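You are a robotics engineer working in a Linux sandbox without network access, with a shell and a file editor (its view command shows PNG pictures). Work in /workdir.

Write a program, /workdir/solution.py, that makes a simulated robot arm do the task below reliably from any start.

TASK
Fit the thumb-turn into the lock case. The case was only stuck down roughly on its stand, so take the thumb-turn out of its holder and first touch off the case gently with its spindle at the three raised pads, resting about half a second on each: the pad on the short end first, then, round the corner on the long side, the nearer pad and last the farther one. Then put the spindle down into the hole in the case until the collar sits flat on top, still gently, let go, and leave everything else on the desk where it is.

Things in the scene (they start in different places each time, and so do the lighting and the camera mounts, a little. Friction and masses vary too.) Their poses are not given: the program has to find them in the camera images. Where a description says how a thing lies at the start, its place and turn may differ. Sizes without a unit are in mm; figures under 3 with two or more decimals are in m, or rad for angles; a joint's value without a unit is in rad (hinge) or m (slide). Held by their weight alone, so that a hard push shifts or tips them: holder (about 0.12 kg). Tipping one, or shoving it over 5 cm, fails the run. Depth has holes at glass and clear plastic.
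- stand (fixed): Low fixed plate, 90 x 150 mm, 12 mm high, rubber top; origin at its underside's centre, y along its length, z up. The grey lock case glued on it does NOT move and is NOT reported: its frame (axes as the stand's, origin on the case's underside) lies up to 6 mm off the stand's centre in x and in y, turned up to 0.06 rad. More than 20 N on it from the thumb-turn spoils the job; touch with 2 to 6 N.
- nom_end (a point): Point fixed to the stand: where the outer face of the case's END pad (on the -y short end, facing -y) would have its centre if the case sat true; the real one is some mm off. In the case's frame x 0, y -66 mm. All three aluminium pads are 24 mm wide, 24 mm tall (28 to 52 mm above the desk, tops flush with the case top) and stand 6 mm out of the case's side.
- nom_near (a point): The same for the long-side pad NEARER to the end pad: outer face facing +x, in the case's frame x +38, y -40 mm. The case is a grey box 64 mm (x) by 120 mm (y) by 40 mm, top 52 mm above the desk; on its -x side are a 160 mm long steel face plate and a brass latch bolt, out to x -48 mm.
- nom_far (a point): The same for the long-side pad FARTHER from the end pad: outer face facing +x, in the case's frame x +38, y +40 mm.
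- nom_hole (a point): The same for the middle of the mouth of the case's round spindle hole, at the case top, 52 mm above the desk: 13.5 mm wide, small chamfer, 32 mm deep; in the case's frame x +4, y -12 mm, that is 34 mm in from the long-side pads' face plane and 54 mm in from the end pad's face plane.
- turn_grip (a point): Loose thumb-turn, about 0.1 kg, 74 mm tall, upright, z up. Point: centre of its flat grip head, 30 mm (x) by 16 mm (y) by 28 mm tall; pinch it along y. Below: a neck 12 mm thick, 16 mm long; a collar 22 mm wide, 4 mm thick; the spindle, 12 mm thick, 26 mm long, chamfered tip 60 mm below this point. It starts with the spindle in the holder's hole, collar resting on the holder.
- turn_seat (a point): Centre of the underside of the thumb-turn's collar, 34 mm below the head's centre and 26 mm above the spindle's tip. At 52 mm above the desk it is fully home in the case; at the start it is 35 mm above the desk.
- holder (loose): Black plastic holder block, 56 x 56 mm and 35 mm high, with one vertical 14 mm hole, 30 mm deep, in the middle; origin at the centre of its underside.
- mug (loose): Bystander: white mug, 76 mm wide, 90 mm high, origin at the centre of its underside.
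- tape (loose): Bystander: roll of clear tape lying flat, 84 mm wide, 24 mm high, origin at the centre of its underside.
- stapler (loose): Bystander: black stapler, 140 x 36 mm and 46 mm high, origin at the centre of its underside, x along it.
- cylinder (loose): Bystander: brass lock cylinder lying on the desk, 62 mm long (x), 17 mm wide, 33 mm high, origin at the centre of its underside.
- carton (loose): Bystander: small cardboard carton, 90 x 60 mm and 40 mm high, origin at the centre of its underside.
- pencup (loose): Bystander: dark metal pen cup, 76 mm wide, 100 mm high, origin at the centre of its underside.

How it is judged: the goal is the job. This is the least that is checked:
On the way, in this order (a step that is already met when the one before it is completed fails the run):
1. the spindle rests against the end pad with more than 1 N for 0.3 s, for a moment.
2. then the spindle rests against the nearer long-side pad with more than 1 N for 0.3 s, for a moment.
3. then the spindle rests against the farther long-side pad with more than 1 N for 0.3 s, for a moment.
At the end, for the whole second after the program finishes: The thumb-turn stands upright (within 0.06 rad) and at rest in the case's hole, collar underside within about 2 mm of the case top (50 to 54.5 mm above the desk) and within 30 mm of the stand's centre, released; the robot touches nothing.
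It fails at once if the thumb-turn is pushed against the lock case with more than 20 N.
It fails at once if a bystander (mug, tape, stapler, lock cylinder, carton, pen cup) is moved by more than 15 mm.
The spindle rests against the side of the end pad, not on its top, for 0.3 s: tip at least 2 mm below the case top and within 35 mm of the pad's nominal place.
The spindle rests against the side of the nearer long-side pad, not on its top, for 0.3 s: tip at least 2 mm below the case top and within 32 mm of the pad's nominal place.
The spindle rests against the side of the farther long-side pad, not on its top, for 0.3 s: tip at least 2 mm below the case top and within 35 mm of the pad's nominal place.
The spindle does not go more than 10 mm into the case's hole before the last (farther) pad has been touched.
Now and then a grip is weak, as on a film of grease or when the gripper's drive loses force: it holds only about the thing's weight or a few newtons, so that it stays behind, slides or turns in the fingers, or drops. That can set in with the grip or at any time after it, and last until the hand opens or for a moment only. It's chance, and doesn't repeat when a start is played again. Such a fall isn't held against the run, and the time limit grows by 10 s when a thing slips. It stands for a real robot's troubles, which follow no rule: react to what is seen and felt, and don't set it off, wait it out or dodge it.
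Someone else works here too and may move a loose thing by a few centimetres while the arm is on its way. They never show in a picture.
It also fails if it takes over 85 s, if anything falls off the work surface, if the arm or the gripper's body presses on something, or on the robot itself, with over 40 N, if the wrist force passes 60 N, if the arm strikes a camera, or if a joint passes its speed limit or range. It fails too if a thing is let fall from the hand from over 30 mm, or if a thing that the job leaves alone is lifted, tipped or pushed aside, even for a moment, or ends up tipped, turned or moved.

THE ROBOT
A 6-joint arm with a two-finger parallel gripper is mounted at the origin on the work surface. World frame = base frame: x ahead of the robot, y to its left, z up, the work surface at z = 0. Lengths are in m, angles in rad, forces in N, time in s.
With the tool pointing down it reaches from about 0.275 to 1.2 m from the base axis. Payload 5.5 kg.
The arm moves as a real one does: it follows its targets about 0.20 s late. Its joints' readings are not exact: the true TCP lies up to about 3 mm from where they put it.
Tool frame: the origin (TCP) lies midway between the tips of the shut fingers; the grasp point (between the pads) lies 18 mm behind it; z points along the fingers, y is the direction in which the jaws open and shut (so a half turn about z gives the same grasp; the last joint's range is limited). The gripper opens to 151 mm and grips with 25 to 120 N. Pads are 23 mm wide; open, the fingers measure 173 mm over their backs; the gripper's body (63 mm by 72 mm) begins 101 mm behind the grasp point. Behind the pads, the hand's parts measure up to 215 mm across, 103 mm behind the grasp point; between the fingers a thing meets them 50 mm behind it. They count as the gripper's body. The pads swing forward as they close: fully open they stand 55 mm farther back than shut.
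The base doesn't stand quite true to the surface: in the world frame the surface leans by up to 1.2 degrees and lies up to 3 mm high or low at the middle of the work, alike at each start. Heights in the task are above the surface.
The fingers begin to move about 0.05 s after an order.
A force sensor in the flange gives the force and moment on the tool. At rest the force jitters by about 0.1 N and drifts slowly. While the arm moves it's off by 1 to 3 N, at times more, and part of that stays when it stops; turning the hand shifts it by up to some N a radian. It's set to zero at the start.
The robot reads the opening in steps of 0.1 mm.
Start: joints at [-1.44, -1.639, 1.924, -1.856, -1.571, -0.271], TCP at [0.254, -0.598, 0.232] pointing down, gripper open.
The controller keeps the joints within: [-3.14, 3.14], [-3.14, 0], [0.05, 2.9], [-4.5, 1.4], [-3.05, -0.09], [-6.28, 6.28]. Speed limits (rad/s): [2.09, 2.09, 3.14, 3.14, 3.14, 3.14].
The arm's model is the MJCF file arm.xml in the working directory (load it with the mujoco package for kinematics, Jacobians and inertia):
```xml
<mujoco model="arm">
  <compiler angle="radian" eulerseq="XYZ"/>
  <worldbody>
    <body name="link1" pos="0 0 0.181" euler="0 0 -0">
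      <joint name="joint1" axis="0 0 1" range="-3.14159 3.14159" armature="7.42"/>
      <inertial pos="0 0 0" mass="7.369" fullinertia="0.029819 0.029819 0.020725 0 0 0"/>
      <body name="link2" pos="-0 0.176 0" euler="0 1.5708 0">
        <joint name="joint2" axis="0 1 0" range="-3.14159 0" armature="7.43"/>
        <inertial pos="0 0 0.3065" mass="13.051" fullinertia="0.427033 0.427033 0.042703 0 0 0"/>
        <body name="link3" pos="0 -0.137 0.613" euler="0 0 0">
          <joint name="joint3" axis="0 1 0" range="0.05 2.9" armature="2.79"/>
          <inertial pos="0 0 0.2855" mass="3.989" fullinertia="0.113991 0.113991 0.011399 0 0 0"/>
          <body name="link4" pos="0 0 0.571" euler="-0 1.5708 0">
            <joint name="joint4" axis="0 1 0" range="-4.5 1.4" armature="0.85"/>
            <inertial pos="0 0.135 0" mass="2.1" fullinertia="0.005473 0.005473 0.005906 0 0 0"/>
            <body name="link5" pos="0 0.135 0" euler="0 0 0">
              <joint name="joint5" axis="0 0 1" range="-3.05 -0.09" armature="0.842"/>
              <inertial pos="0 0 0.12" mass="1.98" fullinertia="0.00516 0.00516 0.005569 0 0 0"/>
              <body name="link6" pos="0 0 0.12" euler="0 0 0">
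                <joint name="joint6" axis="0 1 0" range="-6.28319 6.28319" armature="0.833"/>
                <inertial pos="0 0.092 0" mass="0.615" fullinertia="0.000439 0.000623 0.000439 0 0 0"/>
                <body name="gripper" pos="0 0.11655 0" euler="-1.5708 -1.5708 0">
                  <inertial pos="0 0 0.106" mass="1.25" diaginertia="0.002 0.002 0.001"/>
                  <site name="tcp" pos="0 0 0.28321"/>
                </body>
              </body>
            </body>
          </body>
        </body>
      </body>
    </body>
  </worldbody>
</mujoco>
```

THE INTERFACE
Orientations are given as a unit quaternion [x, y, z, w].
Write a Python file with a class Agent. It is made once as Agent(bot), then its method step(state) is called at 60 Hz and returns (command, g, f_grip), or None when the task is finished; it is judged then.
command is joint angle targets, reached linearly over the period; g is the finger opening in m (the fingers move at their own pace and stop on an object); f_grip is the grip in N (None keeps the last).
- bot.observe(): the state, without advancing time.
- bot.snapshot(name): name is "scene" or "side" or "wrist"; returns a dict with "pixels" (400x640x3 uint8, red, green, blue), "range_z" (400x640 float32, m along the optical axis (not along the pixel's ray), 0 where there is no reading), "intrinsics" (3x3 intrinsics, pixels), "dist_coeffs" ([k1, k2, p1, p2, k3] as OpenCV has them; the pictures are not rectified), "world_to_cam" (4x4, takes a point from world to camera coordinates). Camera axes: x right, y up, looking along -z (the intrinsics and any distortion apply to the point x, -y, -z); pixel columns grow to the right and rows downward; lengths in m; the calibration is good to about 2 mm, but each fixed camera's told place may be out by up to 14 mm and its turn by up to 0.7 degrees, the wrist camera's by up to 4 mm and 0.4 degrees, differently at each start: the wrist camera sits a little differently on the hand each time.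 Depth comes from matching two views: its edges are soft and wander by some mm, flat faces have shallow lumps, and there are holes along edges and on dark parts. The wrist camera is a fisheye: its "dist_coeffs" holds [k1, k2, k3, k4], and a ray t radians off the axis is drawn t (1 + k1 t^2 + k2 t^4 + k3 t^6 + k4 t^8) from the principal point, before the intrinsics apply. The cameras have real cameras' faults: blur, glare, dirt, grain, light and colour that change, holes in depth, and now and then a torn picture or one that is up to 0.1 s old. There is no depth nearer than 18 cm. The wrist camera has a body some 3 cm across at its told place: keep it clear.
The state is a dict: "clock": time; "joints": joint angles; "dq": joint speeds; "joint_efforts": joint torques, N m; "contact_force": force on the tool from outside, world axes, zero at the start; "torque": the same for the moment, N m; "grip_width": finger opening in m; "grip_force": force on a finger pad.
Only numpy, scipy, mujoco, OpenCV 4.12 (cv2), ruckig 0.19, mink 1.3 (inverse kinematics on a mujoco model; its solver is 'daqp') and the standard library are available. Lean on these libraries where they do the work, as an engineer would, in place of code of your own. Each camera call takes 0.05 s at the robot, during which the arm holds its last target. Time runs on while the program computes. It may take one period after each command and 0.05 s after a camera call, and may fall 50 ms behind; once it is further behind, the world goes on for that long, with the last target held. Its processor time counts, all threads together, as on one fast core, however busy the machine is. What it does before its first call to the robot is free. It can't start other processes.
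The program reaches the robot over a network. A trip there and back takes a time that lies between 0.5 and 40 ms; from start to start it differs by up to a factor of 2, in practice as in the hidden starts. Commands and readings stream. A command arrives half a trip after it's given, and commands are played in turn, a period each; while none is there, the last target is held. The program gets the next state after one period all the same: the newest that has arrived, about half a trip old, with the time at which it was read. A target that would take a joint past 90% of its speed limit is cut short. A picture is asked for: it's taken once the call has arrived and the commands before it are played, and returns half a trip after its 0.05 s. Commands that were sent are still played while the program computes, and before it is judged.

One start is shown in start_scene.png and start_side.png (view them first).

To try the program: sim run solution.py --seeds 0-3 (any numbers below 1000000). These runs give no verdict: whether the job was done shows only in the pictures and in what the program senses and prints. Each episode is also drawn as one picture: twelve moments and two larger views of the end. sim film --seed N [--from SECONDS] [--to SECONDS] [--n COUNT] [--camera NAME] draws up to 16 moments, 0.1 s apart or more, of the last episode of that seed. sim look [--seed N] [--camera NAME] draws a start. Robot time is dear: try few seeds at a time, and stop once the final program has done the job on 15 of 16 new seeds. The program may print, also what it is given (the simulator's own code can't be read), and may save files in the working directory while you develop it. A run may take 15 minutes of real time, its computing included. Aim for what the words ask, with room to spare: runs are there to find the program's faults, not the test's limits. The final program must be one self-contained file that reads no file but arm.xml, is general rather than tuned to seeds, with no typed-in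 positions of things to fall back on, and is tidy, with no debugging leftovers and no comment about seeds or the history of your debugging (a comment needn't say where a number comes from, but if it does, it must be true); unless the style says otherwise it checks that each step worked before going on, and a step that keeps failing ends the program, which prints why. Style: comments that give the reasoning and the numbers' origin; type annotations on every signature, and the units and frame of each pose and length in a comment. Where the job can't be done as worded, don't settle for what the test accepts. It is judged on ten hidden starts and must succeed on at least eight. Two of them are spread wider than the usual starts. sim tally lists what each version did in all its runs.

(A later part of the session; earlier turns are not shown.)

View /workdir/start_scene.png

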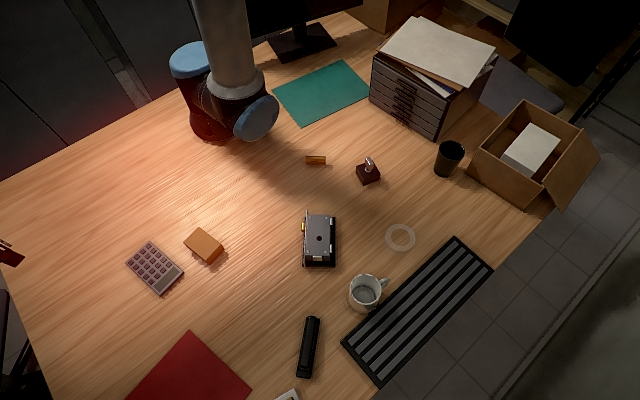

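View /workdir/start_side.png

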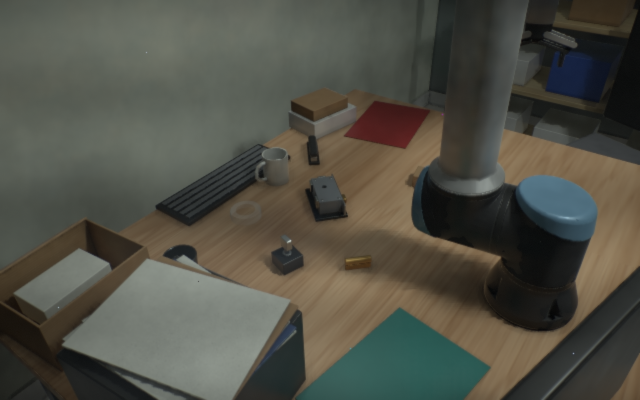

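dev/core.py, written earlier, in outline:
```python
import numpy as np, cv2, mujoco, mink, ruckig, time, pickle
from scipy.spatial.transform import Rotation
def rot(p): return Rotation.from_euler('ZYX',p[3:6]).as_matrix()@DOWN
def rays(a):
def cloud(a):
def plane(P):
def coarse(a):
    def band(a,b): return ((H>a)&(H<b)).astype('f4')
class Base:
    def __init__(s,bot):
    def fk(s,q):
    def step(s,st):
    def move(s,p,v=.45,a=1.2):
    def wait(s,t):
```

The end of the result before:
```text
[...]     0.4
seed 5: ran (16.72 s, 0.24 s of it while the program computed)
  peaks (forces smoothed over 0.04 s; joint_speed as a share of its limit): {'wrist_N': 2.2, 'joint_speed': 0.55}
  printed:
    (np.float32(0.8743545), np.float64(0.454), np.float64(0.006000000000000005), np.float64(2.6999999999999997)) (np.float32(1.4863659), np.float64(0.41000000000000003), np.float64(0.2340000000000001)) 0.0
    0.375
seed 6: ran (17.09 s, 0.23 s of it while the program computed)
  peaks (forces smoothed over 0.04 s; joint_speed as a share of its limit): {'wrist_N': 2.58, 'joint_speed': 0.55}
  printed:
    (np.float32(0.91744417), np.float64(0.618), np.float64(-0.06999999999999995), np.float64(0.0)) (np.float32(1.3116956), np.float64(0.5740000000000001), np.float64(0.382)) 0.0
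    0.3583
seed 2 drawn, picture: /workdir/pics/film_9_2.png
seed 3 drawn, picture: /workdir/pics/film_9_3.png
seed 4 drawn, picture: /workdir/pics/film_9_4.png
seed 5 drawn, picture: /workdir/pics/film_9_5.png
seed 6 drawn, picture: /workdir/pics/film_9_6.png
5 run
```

```bash
cd /workdir; cat > dev/v2.py <<'E'
import sys;sys.path.insert(0,'dev')
from core import *
import glob
F=sorted(glob.glob('data/s1_*'))
for tag in ('case','hold'):
  rows=[]
  for f in F:
    S=[a for a in pickle.load(open(f,'rb'))['shots'] if a['tag']==tag][::2];r=[]
    for a in S:
        P=cloud(a);im=cv2.applyColorMap(np.clip((np.nan_to_num(P[...,2])+.01)/.11*255,0,255).astype('u1'),cv2.COLORMAP_TURBO);im[a['range_z']==0]=0
        r+=[a['pixels'][0:300,190:510,::-1],im[0:300,190:510]]
    rows.append(np.hstack(r))
  cv2.imwrite(f'pics/{tag}.png',np.vstack(rows))
E
python dev/v2.py
```

View /workdir/pics/case.png

View /workdir/pics/hold.png

View /workdir/pics/film_9_6.png

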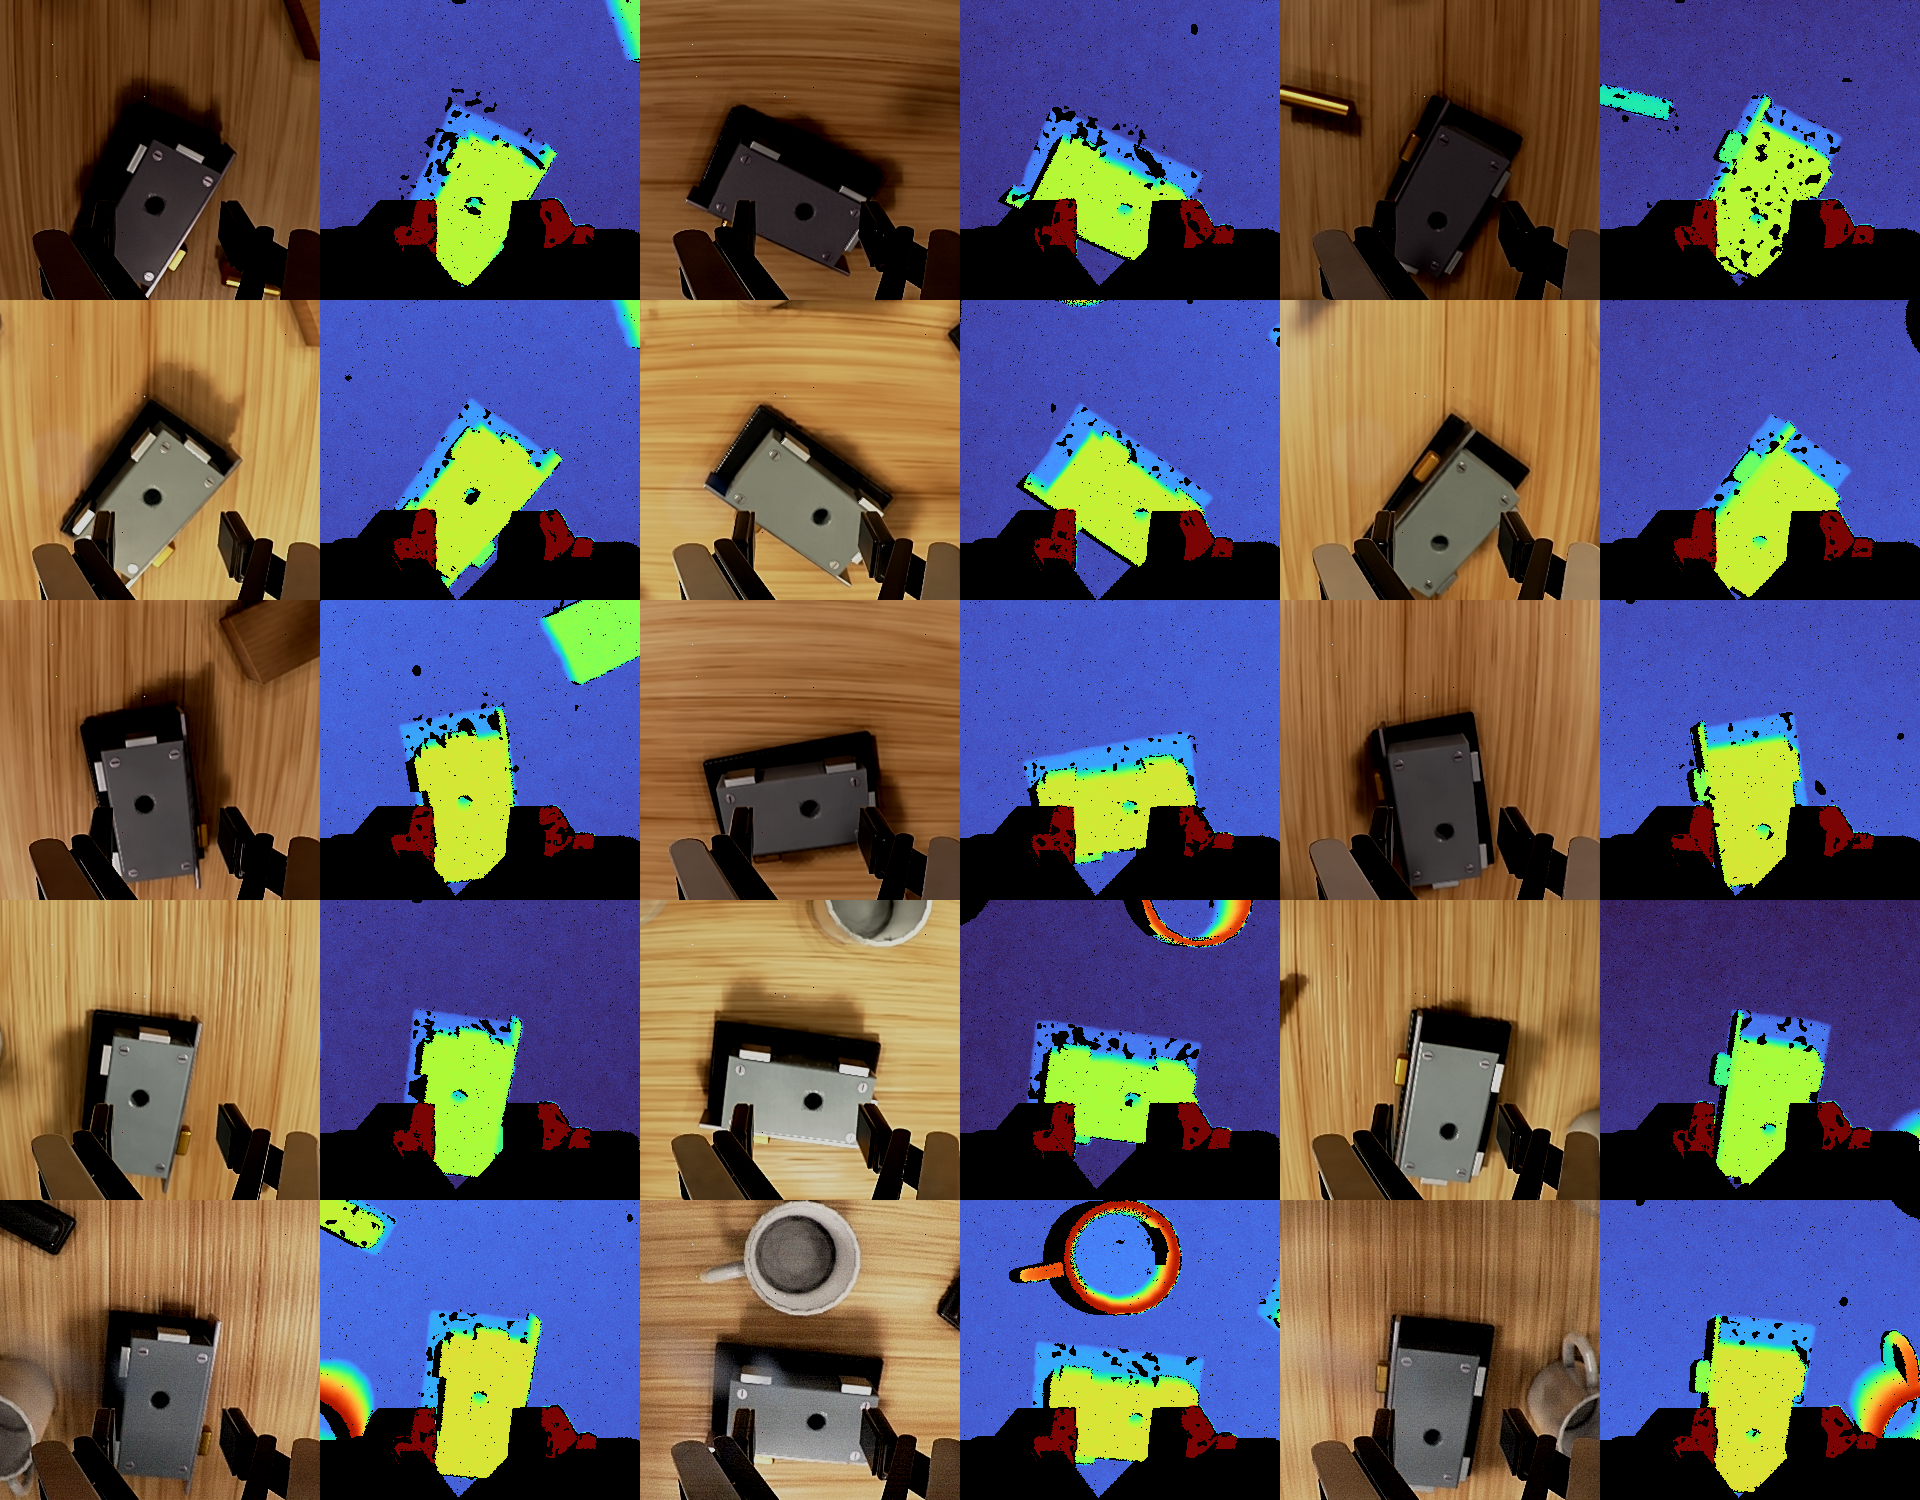

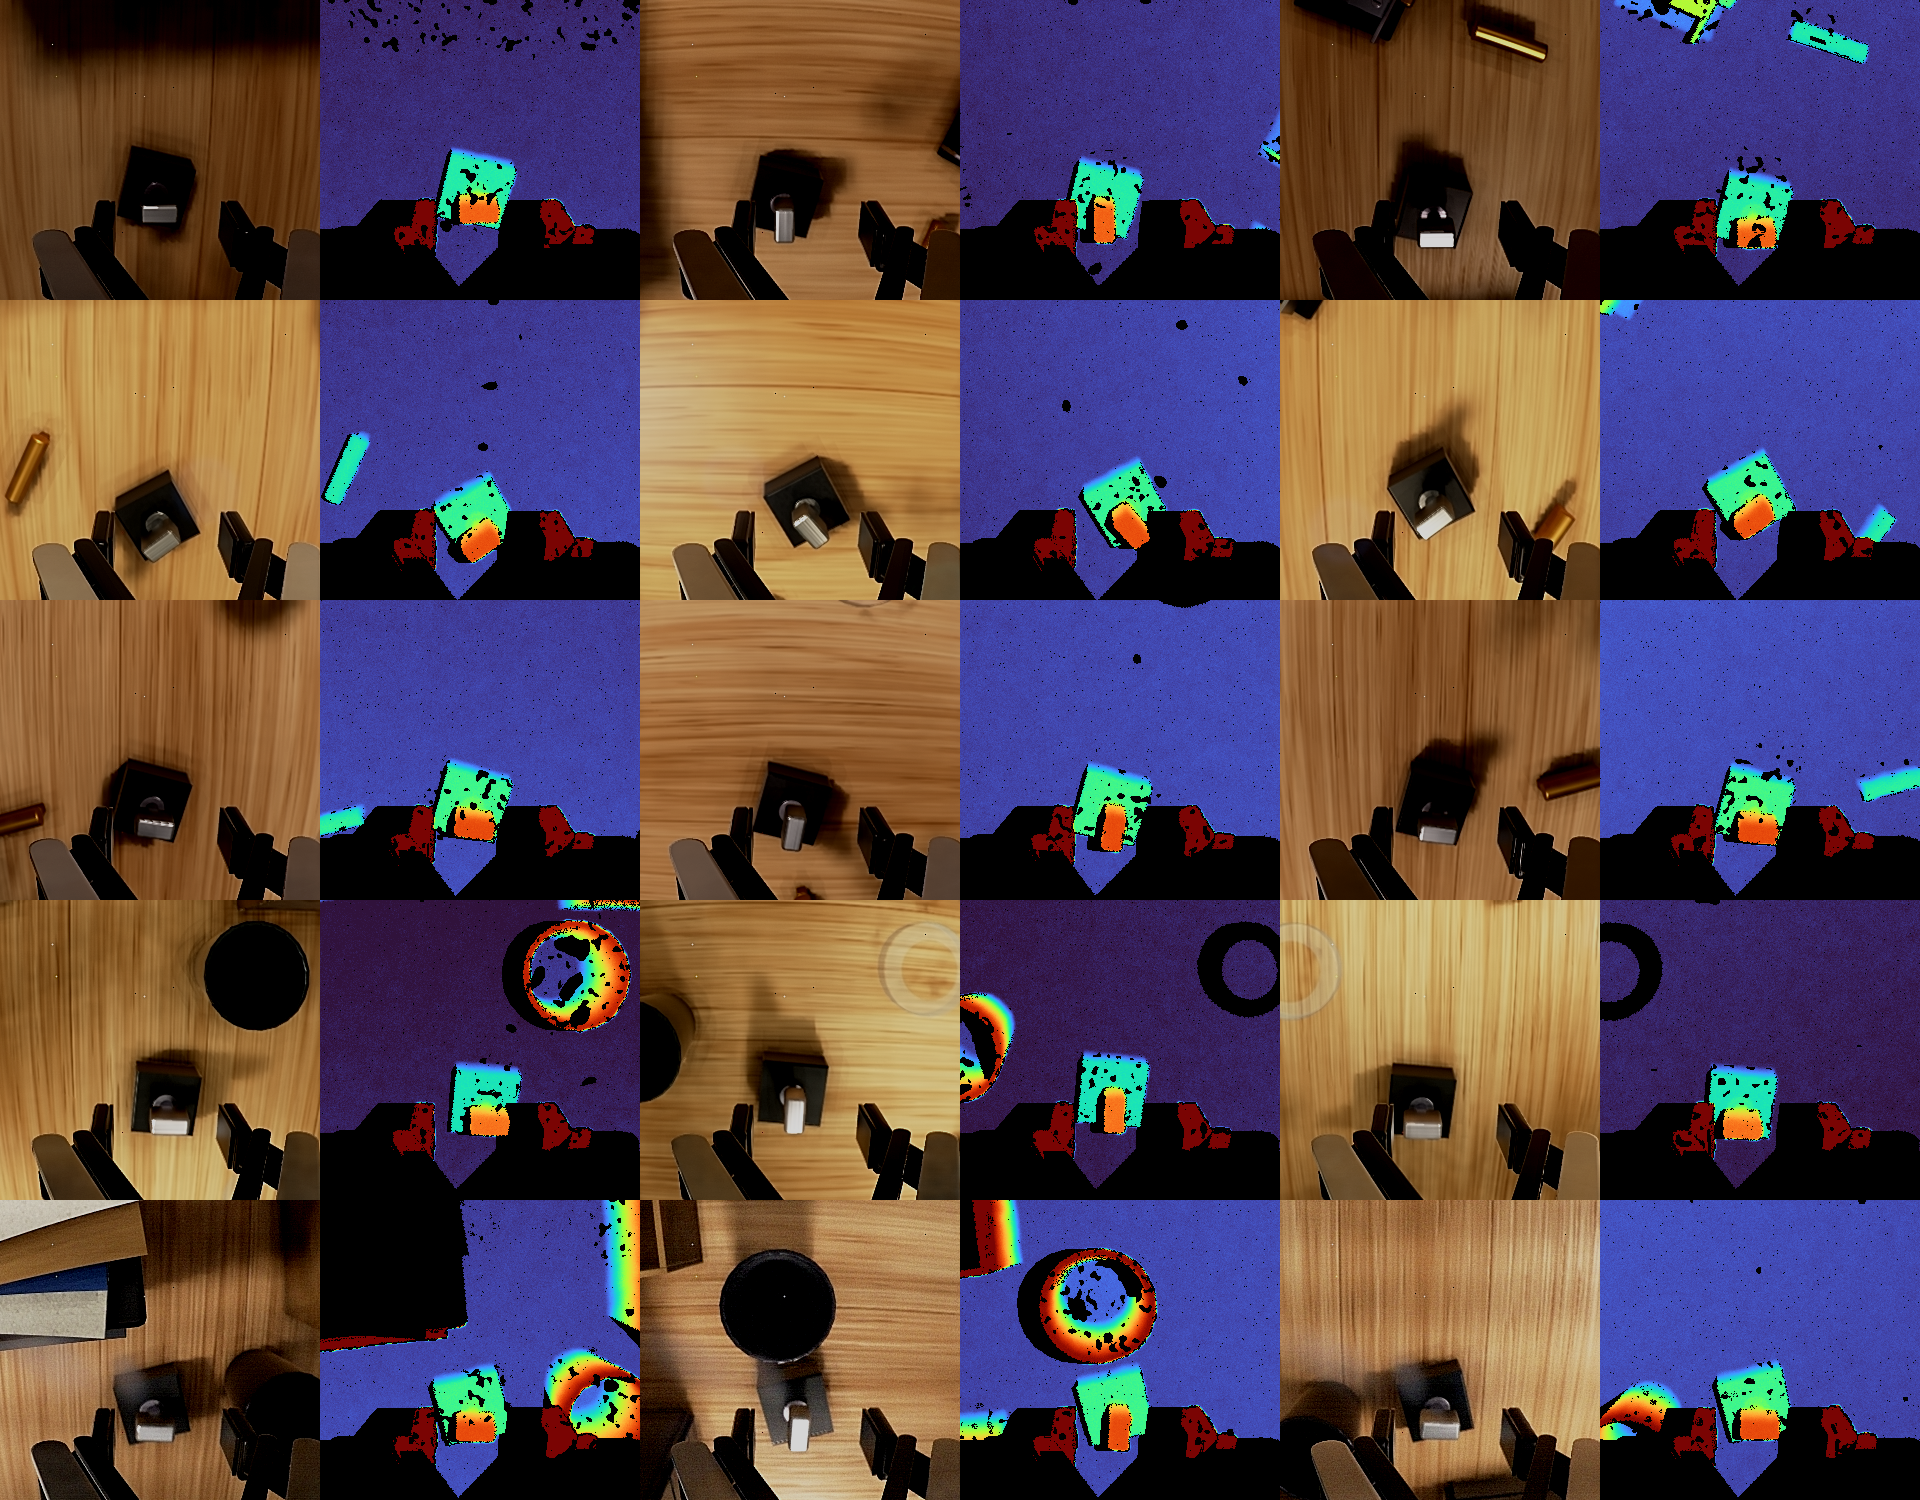

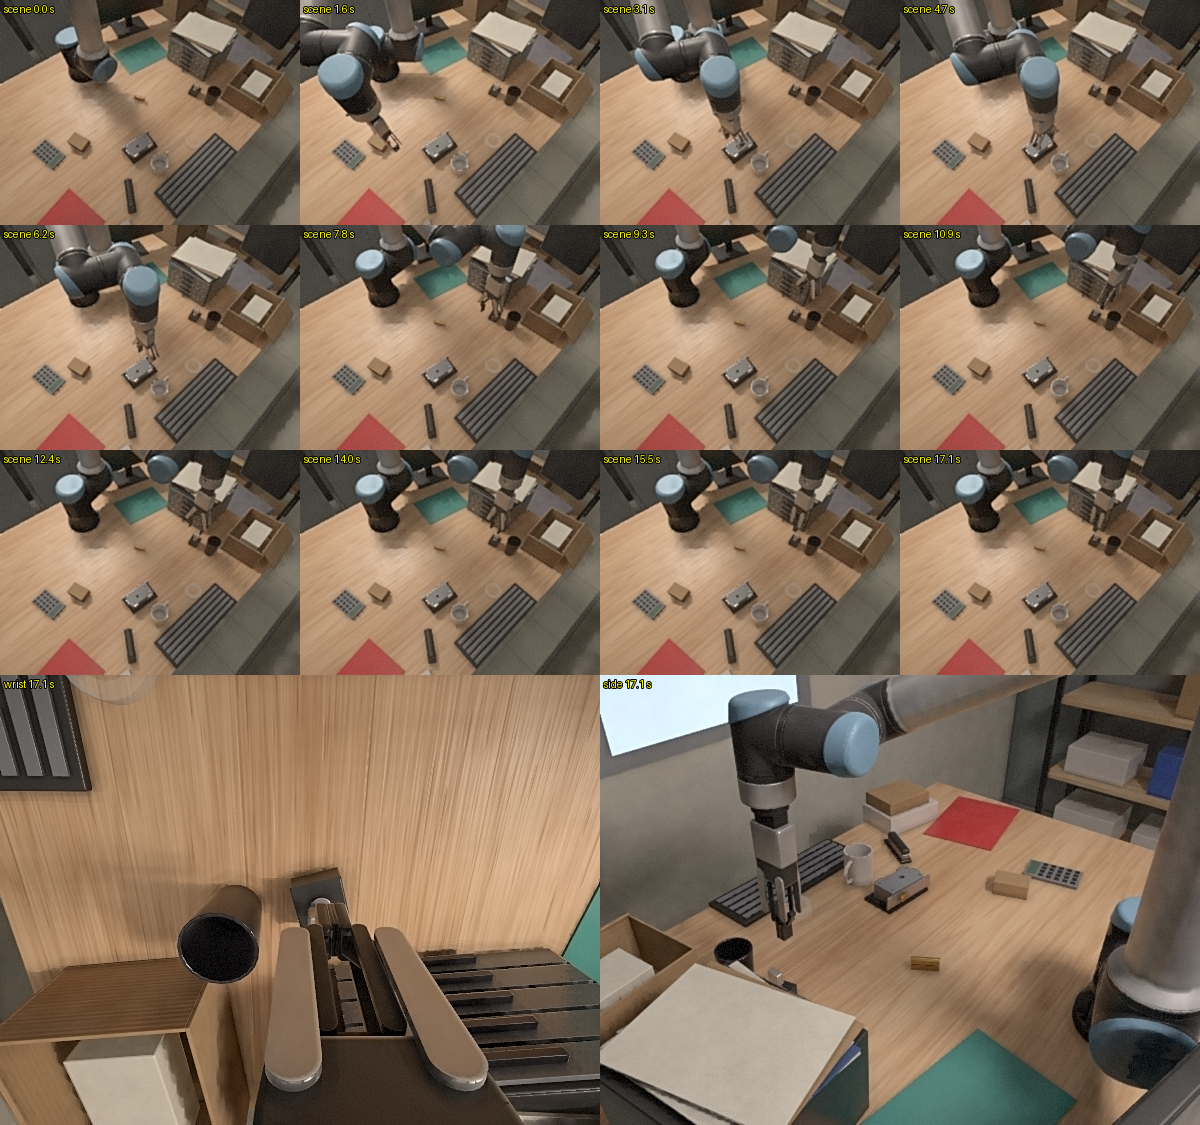

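```bash
cd /workdir; cat > dev/v3.py <<'E'
import sys;sys.path.insert(0,'dev')
from core import *
import glob
np.set_printoptions(precision=4,suppress=True,linewidth=200)
F=sorted(glob.glob('data/s1_*'))
def proj(a,X):
    C=X@a['world_to_cam'][:3,:3].T+a['world_to_cam'][:3,3];C=C*[1,-1,-1];D=np.array(a['dist_coeffs'],float)
    return cv2.fisheye.projectPoints(C.reshape(1,-1,3),np.zeros(3),np.zeros(3),a['intrinsics'],D)[0].reshape(X.shape[:-1]+(2,)).astype('f4')
rows=[]
for f in F:
    S=pickle.load(open(f,'rb'))['shots'];c,h=coarse(S[0]);r=[];print(f)
    for a in [a for a in S if a['tag'] in('case','hold')][::2]:
        P=cloud(a);pl=plane(P.reshape(-1,3));H=P[...,2]-P[...,:2]@pl[:2]-pl[2]
        o,z=(c,.052) if a['tag']=='case' else (h,.083)
        k=(np.hypot(P[...,0]-o[1],P[...,1]-o[2])<.03)&(abs(H-z)<.005)
        print(a['tag'],pl[:2],'z %.4f top %.4f'%(pl@[o[1],o[2],1],np.median(H[k])))
        g=np.arange(-150,150)*(.0006 if z<.06 else .0003);X,Y=np.meshgrid(g+o[1],g+o[2],indexing='ij')
        uv=proj(a,np.dstack([X,Y,X*pl[0]+Y*pl[1]+pl[2]+z]))
        im=cv2.remap(a['pixels'][...,::-1],uv,None,1);hh=cv2.remap(H.astype('f4'),uv,None,0)
        m=(abs(hh-z)<.004).astype('u1');im=np.clip(im*1.5,0,255).astype('u1');e=m-cv2.erode(m,np.ones((3,3)))
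        im[e>0]=(0,255,0);r.append(im)
    rows.append(np.hstack(r))
cv2.imwrite('pics/a.png',np.vstack(rows))
S=pickle.load(open(F[1],'rb'))['shots'];r=[]
for a in [a for a in S if a['tag']=='g']:
    im=cv2.applyColorMap(np.clip((a['range_z']-.18)/.1*255,0,255).astype('u1'),cv2.COLORMAP_TURBO);im[a['range_z']==0]=0
    r.append(np.vstack([a['pixels'][...,::-1],im]))
cv2.imwrite('pics/b.png',np.hstack(r))
L=np.array(pickle.load(open(F[1],'rb'))['log'])
print(L[::20][:,[0,1,4,2,5,7,8,9,13,14]])
E
python dev/v3.py
```

View /workdir/pics/a.png

View /workdir/pics/b.png

```text
data/s1_1799212955.575.pkl
case [ 0.0018 -0.0067] z -0.0029 top 0.0516
case [ 0.0002 -0.0093] z -0.0031 top 0.0516
case [ 0.0031 -0.0101] z -0.0030 top 0.0518
hold [-0.0007 -0.0067] z -0.0050 top 0.0818
hold [ 0.0016 -0.0089] z -0.0055 top 0.0824
hold [ 0.     -0.0043] z -0.0047 top 0.0817
data/s1_1799212955.820.pkl
case [ 0.0001 -0.0078] z -0.0004 top 0.0516
case [ 0.0011 -0.0128] z -0.0006 top 0.0516
case [ 0.0058 -0.0107] z -0.0005 top 0.0516
hold [ 0.0035 -0.0071] z -0.0027 top 0.0823
hold [ 0.0011 -0.0115] z -0.0029 top 0.0824
hold [-0.0019 -0.0047] z -0.0023 top 0.0820
data/s1_1799212955.894.pkl
case [ 0.0064 -0.007 ] z 0.0013 top 0.0518
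case [-0.0011 -0.0061] z 0.0012 top 0.0518
case [-0.0007 -0.0127] z 0.0013 top 0.0518
hold [-0.0027 -0.009 ] z -0.0017 top 0.0824
hold [-0.0003 -0.005 ] z -0.0018 top 0.0823
hold [ 0.0044 -0.0024] z -0.0012 top 0.0820
data/s1_1799212955.980.pkl
case [0.0074 0.    ] z -0.0045 top 0.0511
case [-0.0005 -0.007 ] z -0.0055 top 0.0518
case [ 0.0006 -0.0121] z -0.0053 top 0.0519
hold [ 0.0003 -0.0111] z -0.0082 top 0.0824
hold [-0.0005 -0.0056] z -0.0082 top 0.0824
hold [ 0.0044 -0.0045] z -0.0080 top 0.0825
data/s1_1799212972.296.pkl
case [ 0.0074 -0.0032] z 0.0033 top 0.0513
case [ 0.0003 -0.007 ] z 0.0027 top 0.0517
case [ 0.0004 -0.0127] z 0.0029 top 0.0517
hold [-0.0014 -0.0099] z -0.0015 top 0.0820
hold [ 0.0004 -0.0038] z -0.0016 top 0.0820
hold [ 0.0045 -0.0035] z -0.0014 top 0.0821
[[ 0.      0.2542  0.2542 -0.5982 -0.5982  0.      0.      0.      0.1508  0.    ]
 [ 0.7     0.2825  0.2588 -0.5534 -0.5912 -0.3752 -1.4301  0.6073  0.1172  0.    ]
 [ 1.0333  0.3724  0.3168 -0.4107 -0.5025 -0.2721 -1.1559  0.7172  0.0603  0.    ]
 [ 1.3667  0.467   0.4099 -0.2607 -0.3574 -0.9467 -1.4043 -2.0096  0.0601  0.    ]
 [ 1.7     0.5389  0.5007 -0.1468 -0.2128  1.0068  0.1377 -0.9861  0.0601  0.    ]
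 [ 2.0333  0.546   0.5425 -0.1355 -0.1417  0.1478  0.3799 -0.3286  0.0601  0.    ]
 [ 2.3667  0.546   0.5459 -0.1355 -0.1357 -0.7002 -0.5147  0.2655  0.0601  0.    ]
 [ 2.8167  0.5486  0.5463 -0.133  -0.1353 -0.8296 -1.2259 -0.2632  0.0601  0.    ]
 [ 3.15    0.5612  0.5529 -0.1203 -0.1287  0.4588 -0.8417  0.7047  0.0601  0.    ]
 [ 3.4833  0.5755  0.5664 -0.106  -0.1151 -0.339   0.7734  0.0949  0.0601  0.    ]
 [ 3.8167  0.5833  0.5792 -0.0982 -0.1023 -0.2795  1.6893  0.6491  0.0601  0.    ]
 [ 4.15    0.5835  0.5833 -0.098  -0.0982 -0.5245  1.3592  0.1954  0.0601  0.    ]
 [ 4.6083  0.5835  0.5835 -0.098  -0.098  -0.1181  1.2449  0.3682  0.0601  0.    ]
 [ 4.9417  0.5786  0.5826 -0.0931 -0.0971  0.0678  0.9843  0.008   0.0601  0.    ]
 [ 5.275   0.5647  0.5735 -0.0792 -0.088   0.0178  1.8166  0.4065  0.0601  0.    ]
 [ 5.6083  0.5509  0.5596 -0.0654 -0.074  -1.6879  2.403   0.3798  0.0601  0.    ]
 [ 5.9417  0.546   0.5484 -0.0605 -0.0628 -2.445   1.5367 -0.1298  0.0601  0.    ]
 [ 6.275   0.546   0.5462 -0.0605 -0.0606 -1.8019  1.2412 -0.0976  0.0601  0.    ]
 [ 6.7333  0.545   0.546  -0.058  -0.0605 -1.9967  1.0965  0.0493  0.0601  0.    ]
 [ 7.0667  0.5105  0.5362  0.0297 -0.0347 -1.5153 -0.3866 -0.0457  0.0601  0.    ]
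 [ 7.4     0.4594  0.4912  0.1596  0.0852 -2.6707  2.1572 -0.1282  0.0601  0.    ]
 [ 7.7333  0.45    0.4549  0.1835  0.1728 -2.993   2.8898 -0.3926  0.0601  0.    ]
 [ 8.0667  0.45    0.4502  0.1835  0.1831 -2.1384  1.8331  0.2692  0.0601  0.    ]
 [ 8.525   0.4512  0.4501  0.1823  0.1834 -1.7862  1.4166 -0.1595  0.0601  0.    ]
 [ 8.8583  0.4623  0.4547  0.1712  0.1788 -2.7216  1.7043 -0.0145  0.0601  0.    ]
 [ 9.1917  0.4767  0.4676  0.1568  0.166  -0.5051  2.6051 -0.9593  0.0601  0.    ]
 [ 9.525   0.4868  0.4812  0.1467  0.1523 -0.7914  0.8734 -0.8778  0.0601  0.    ]
 [ 9.8583  0.4875  0.487   0.146   0.1465 -0.0209  1.5465 -0.3345  0.0601  0.    ]
 [10.1917  0.4875  0.4875  0.146   0.146  -0.3204  1.4293 -0.1516  0.0601  0.    ]
 [10.6417  0.4846  0.4872  0.1431  0.1457  0.1965  1.8142 -0.3336  0.0601  0.    ]
 [10.975   0.4716  0.48    0.1301  0.1385  0.5806  1.7985  0.6807  0.0601  0.    ]
 [11.3083  0.4574  0.4664  0.1159  0.1248 -0.2806 -0.0618  0.4005  0.0601  0.    ]
 [11.6417  0.4501  0.4539  0.1086  0.1123 -0.4124 -0.2568 -0.573   0.0601  0.    ]
 [11.975   0.45    0.4502  0.1085  0.1087  0.2746 -0.3568  0.3714  0.0601  0.    ]
 [12.55    0.45    0.45    0.1085  0.1085 -0.0972 -0.7088 -0.2001  0.0601  0.    ]
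 [12.8833  0.45    0.45    0.1085  0.1085  0.0654 -0.5077 -0.0657  0.04    0.    ]
 [13.2167  0.45    0.45    0.1085  0.1085  0.0103 -0.4384 -0.2501  0.04    0.    ]
 [13.6167  0.45    0.45    0.1085  0.1085  0.0568 -0.401   0.0849  0.0163  0.    ]
 [13.95    0.45    0.45    0.1085  0.1085 -0.0935 -0.4791 -0.2578  0.016   0.    ]
 [14.35    0.45    0.45    0.1085  0.1085 -0.147  -0.4982  0.0443  0.011   0.    ]
 [14.6833  0.45    0.45    0.1085  0.1085  0.0872 -0.5493 -0.2176  0.      0.    ]
 [15.0167  0.45    0.45    0.1085  0.1085 -0.0999 -0.4009 -0.2695  0.      0.    ]]
```

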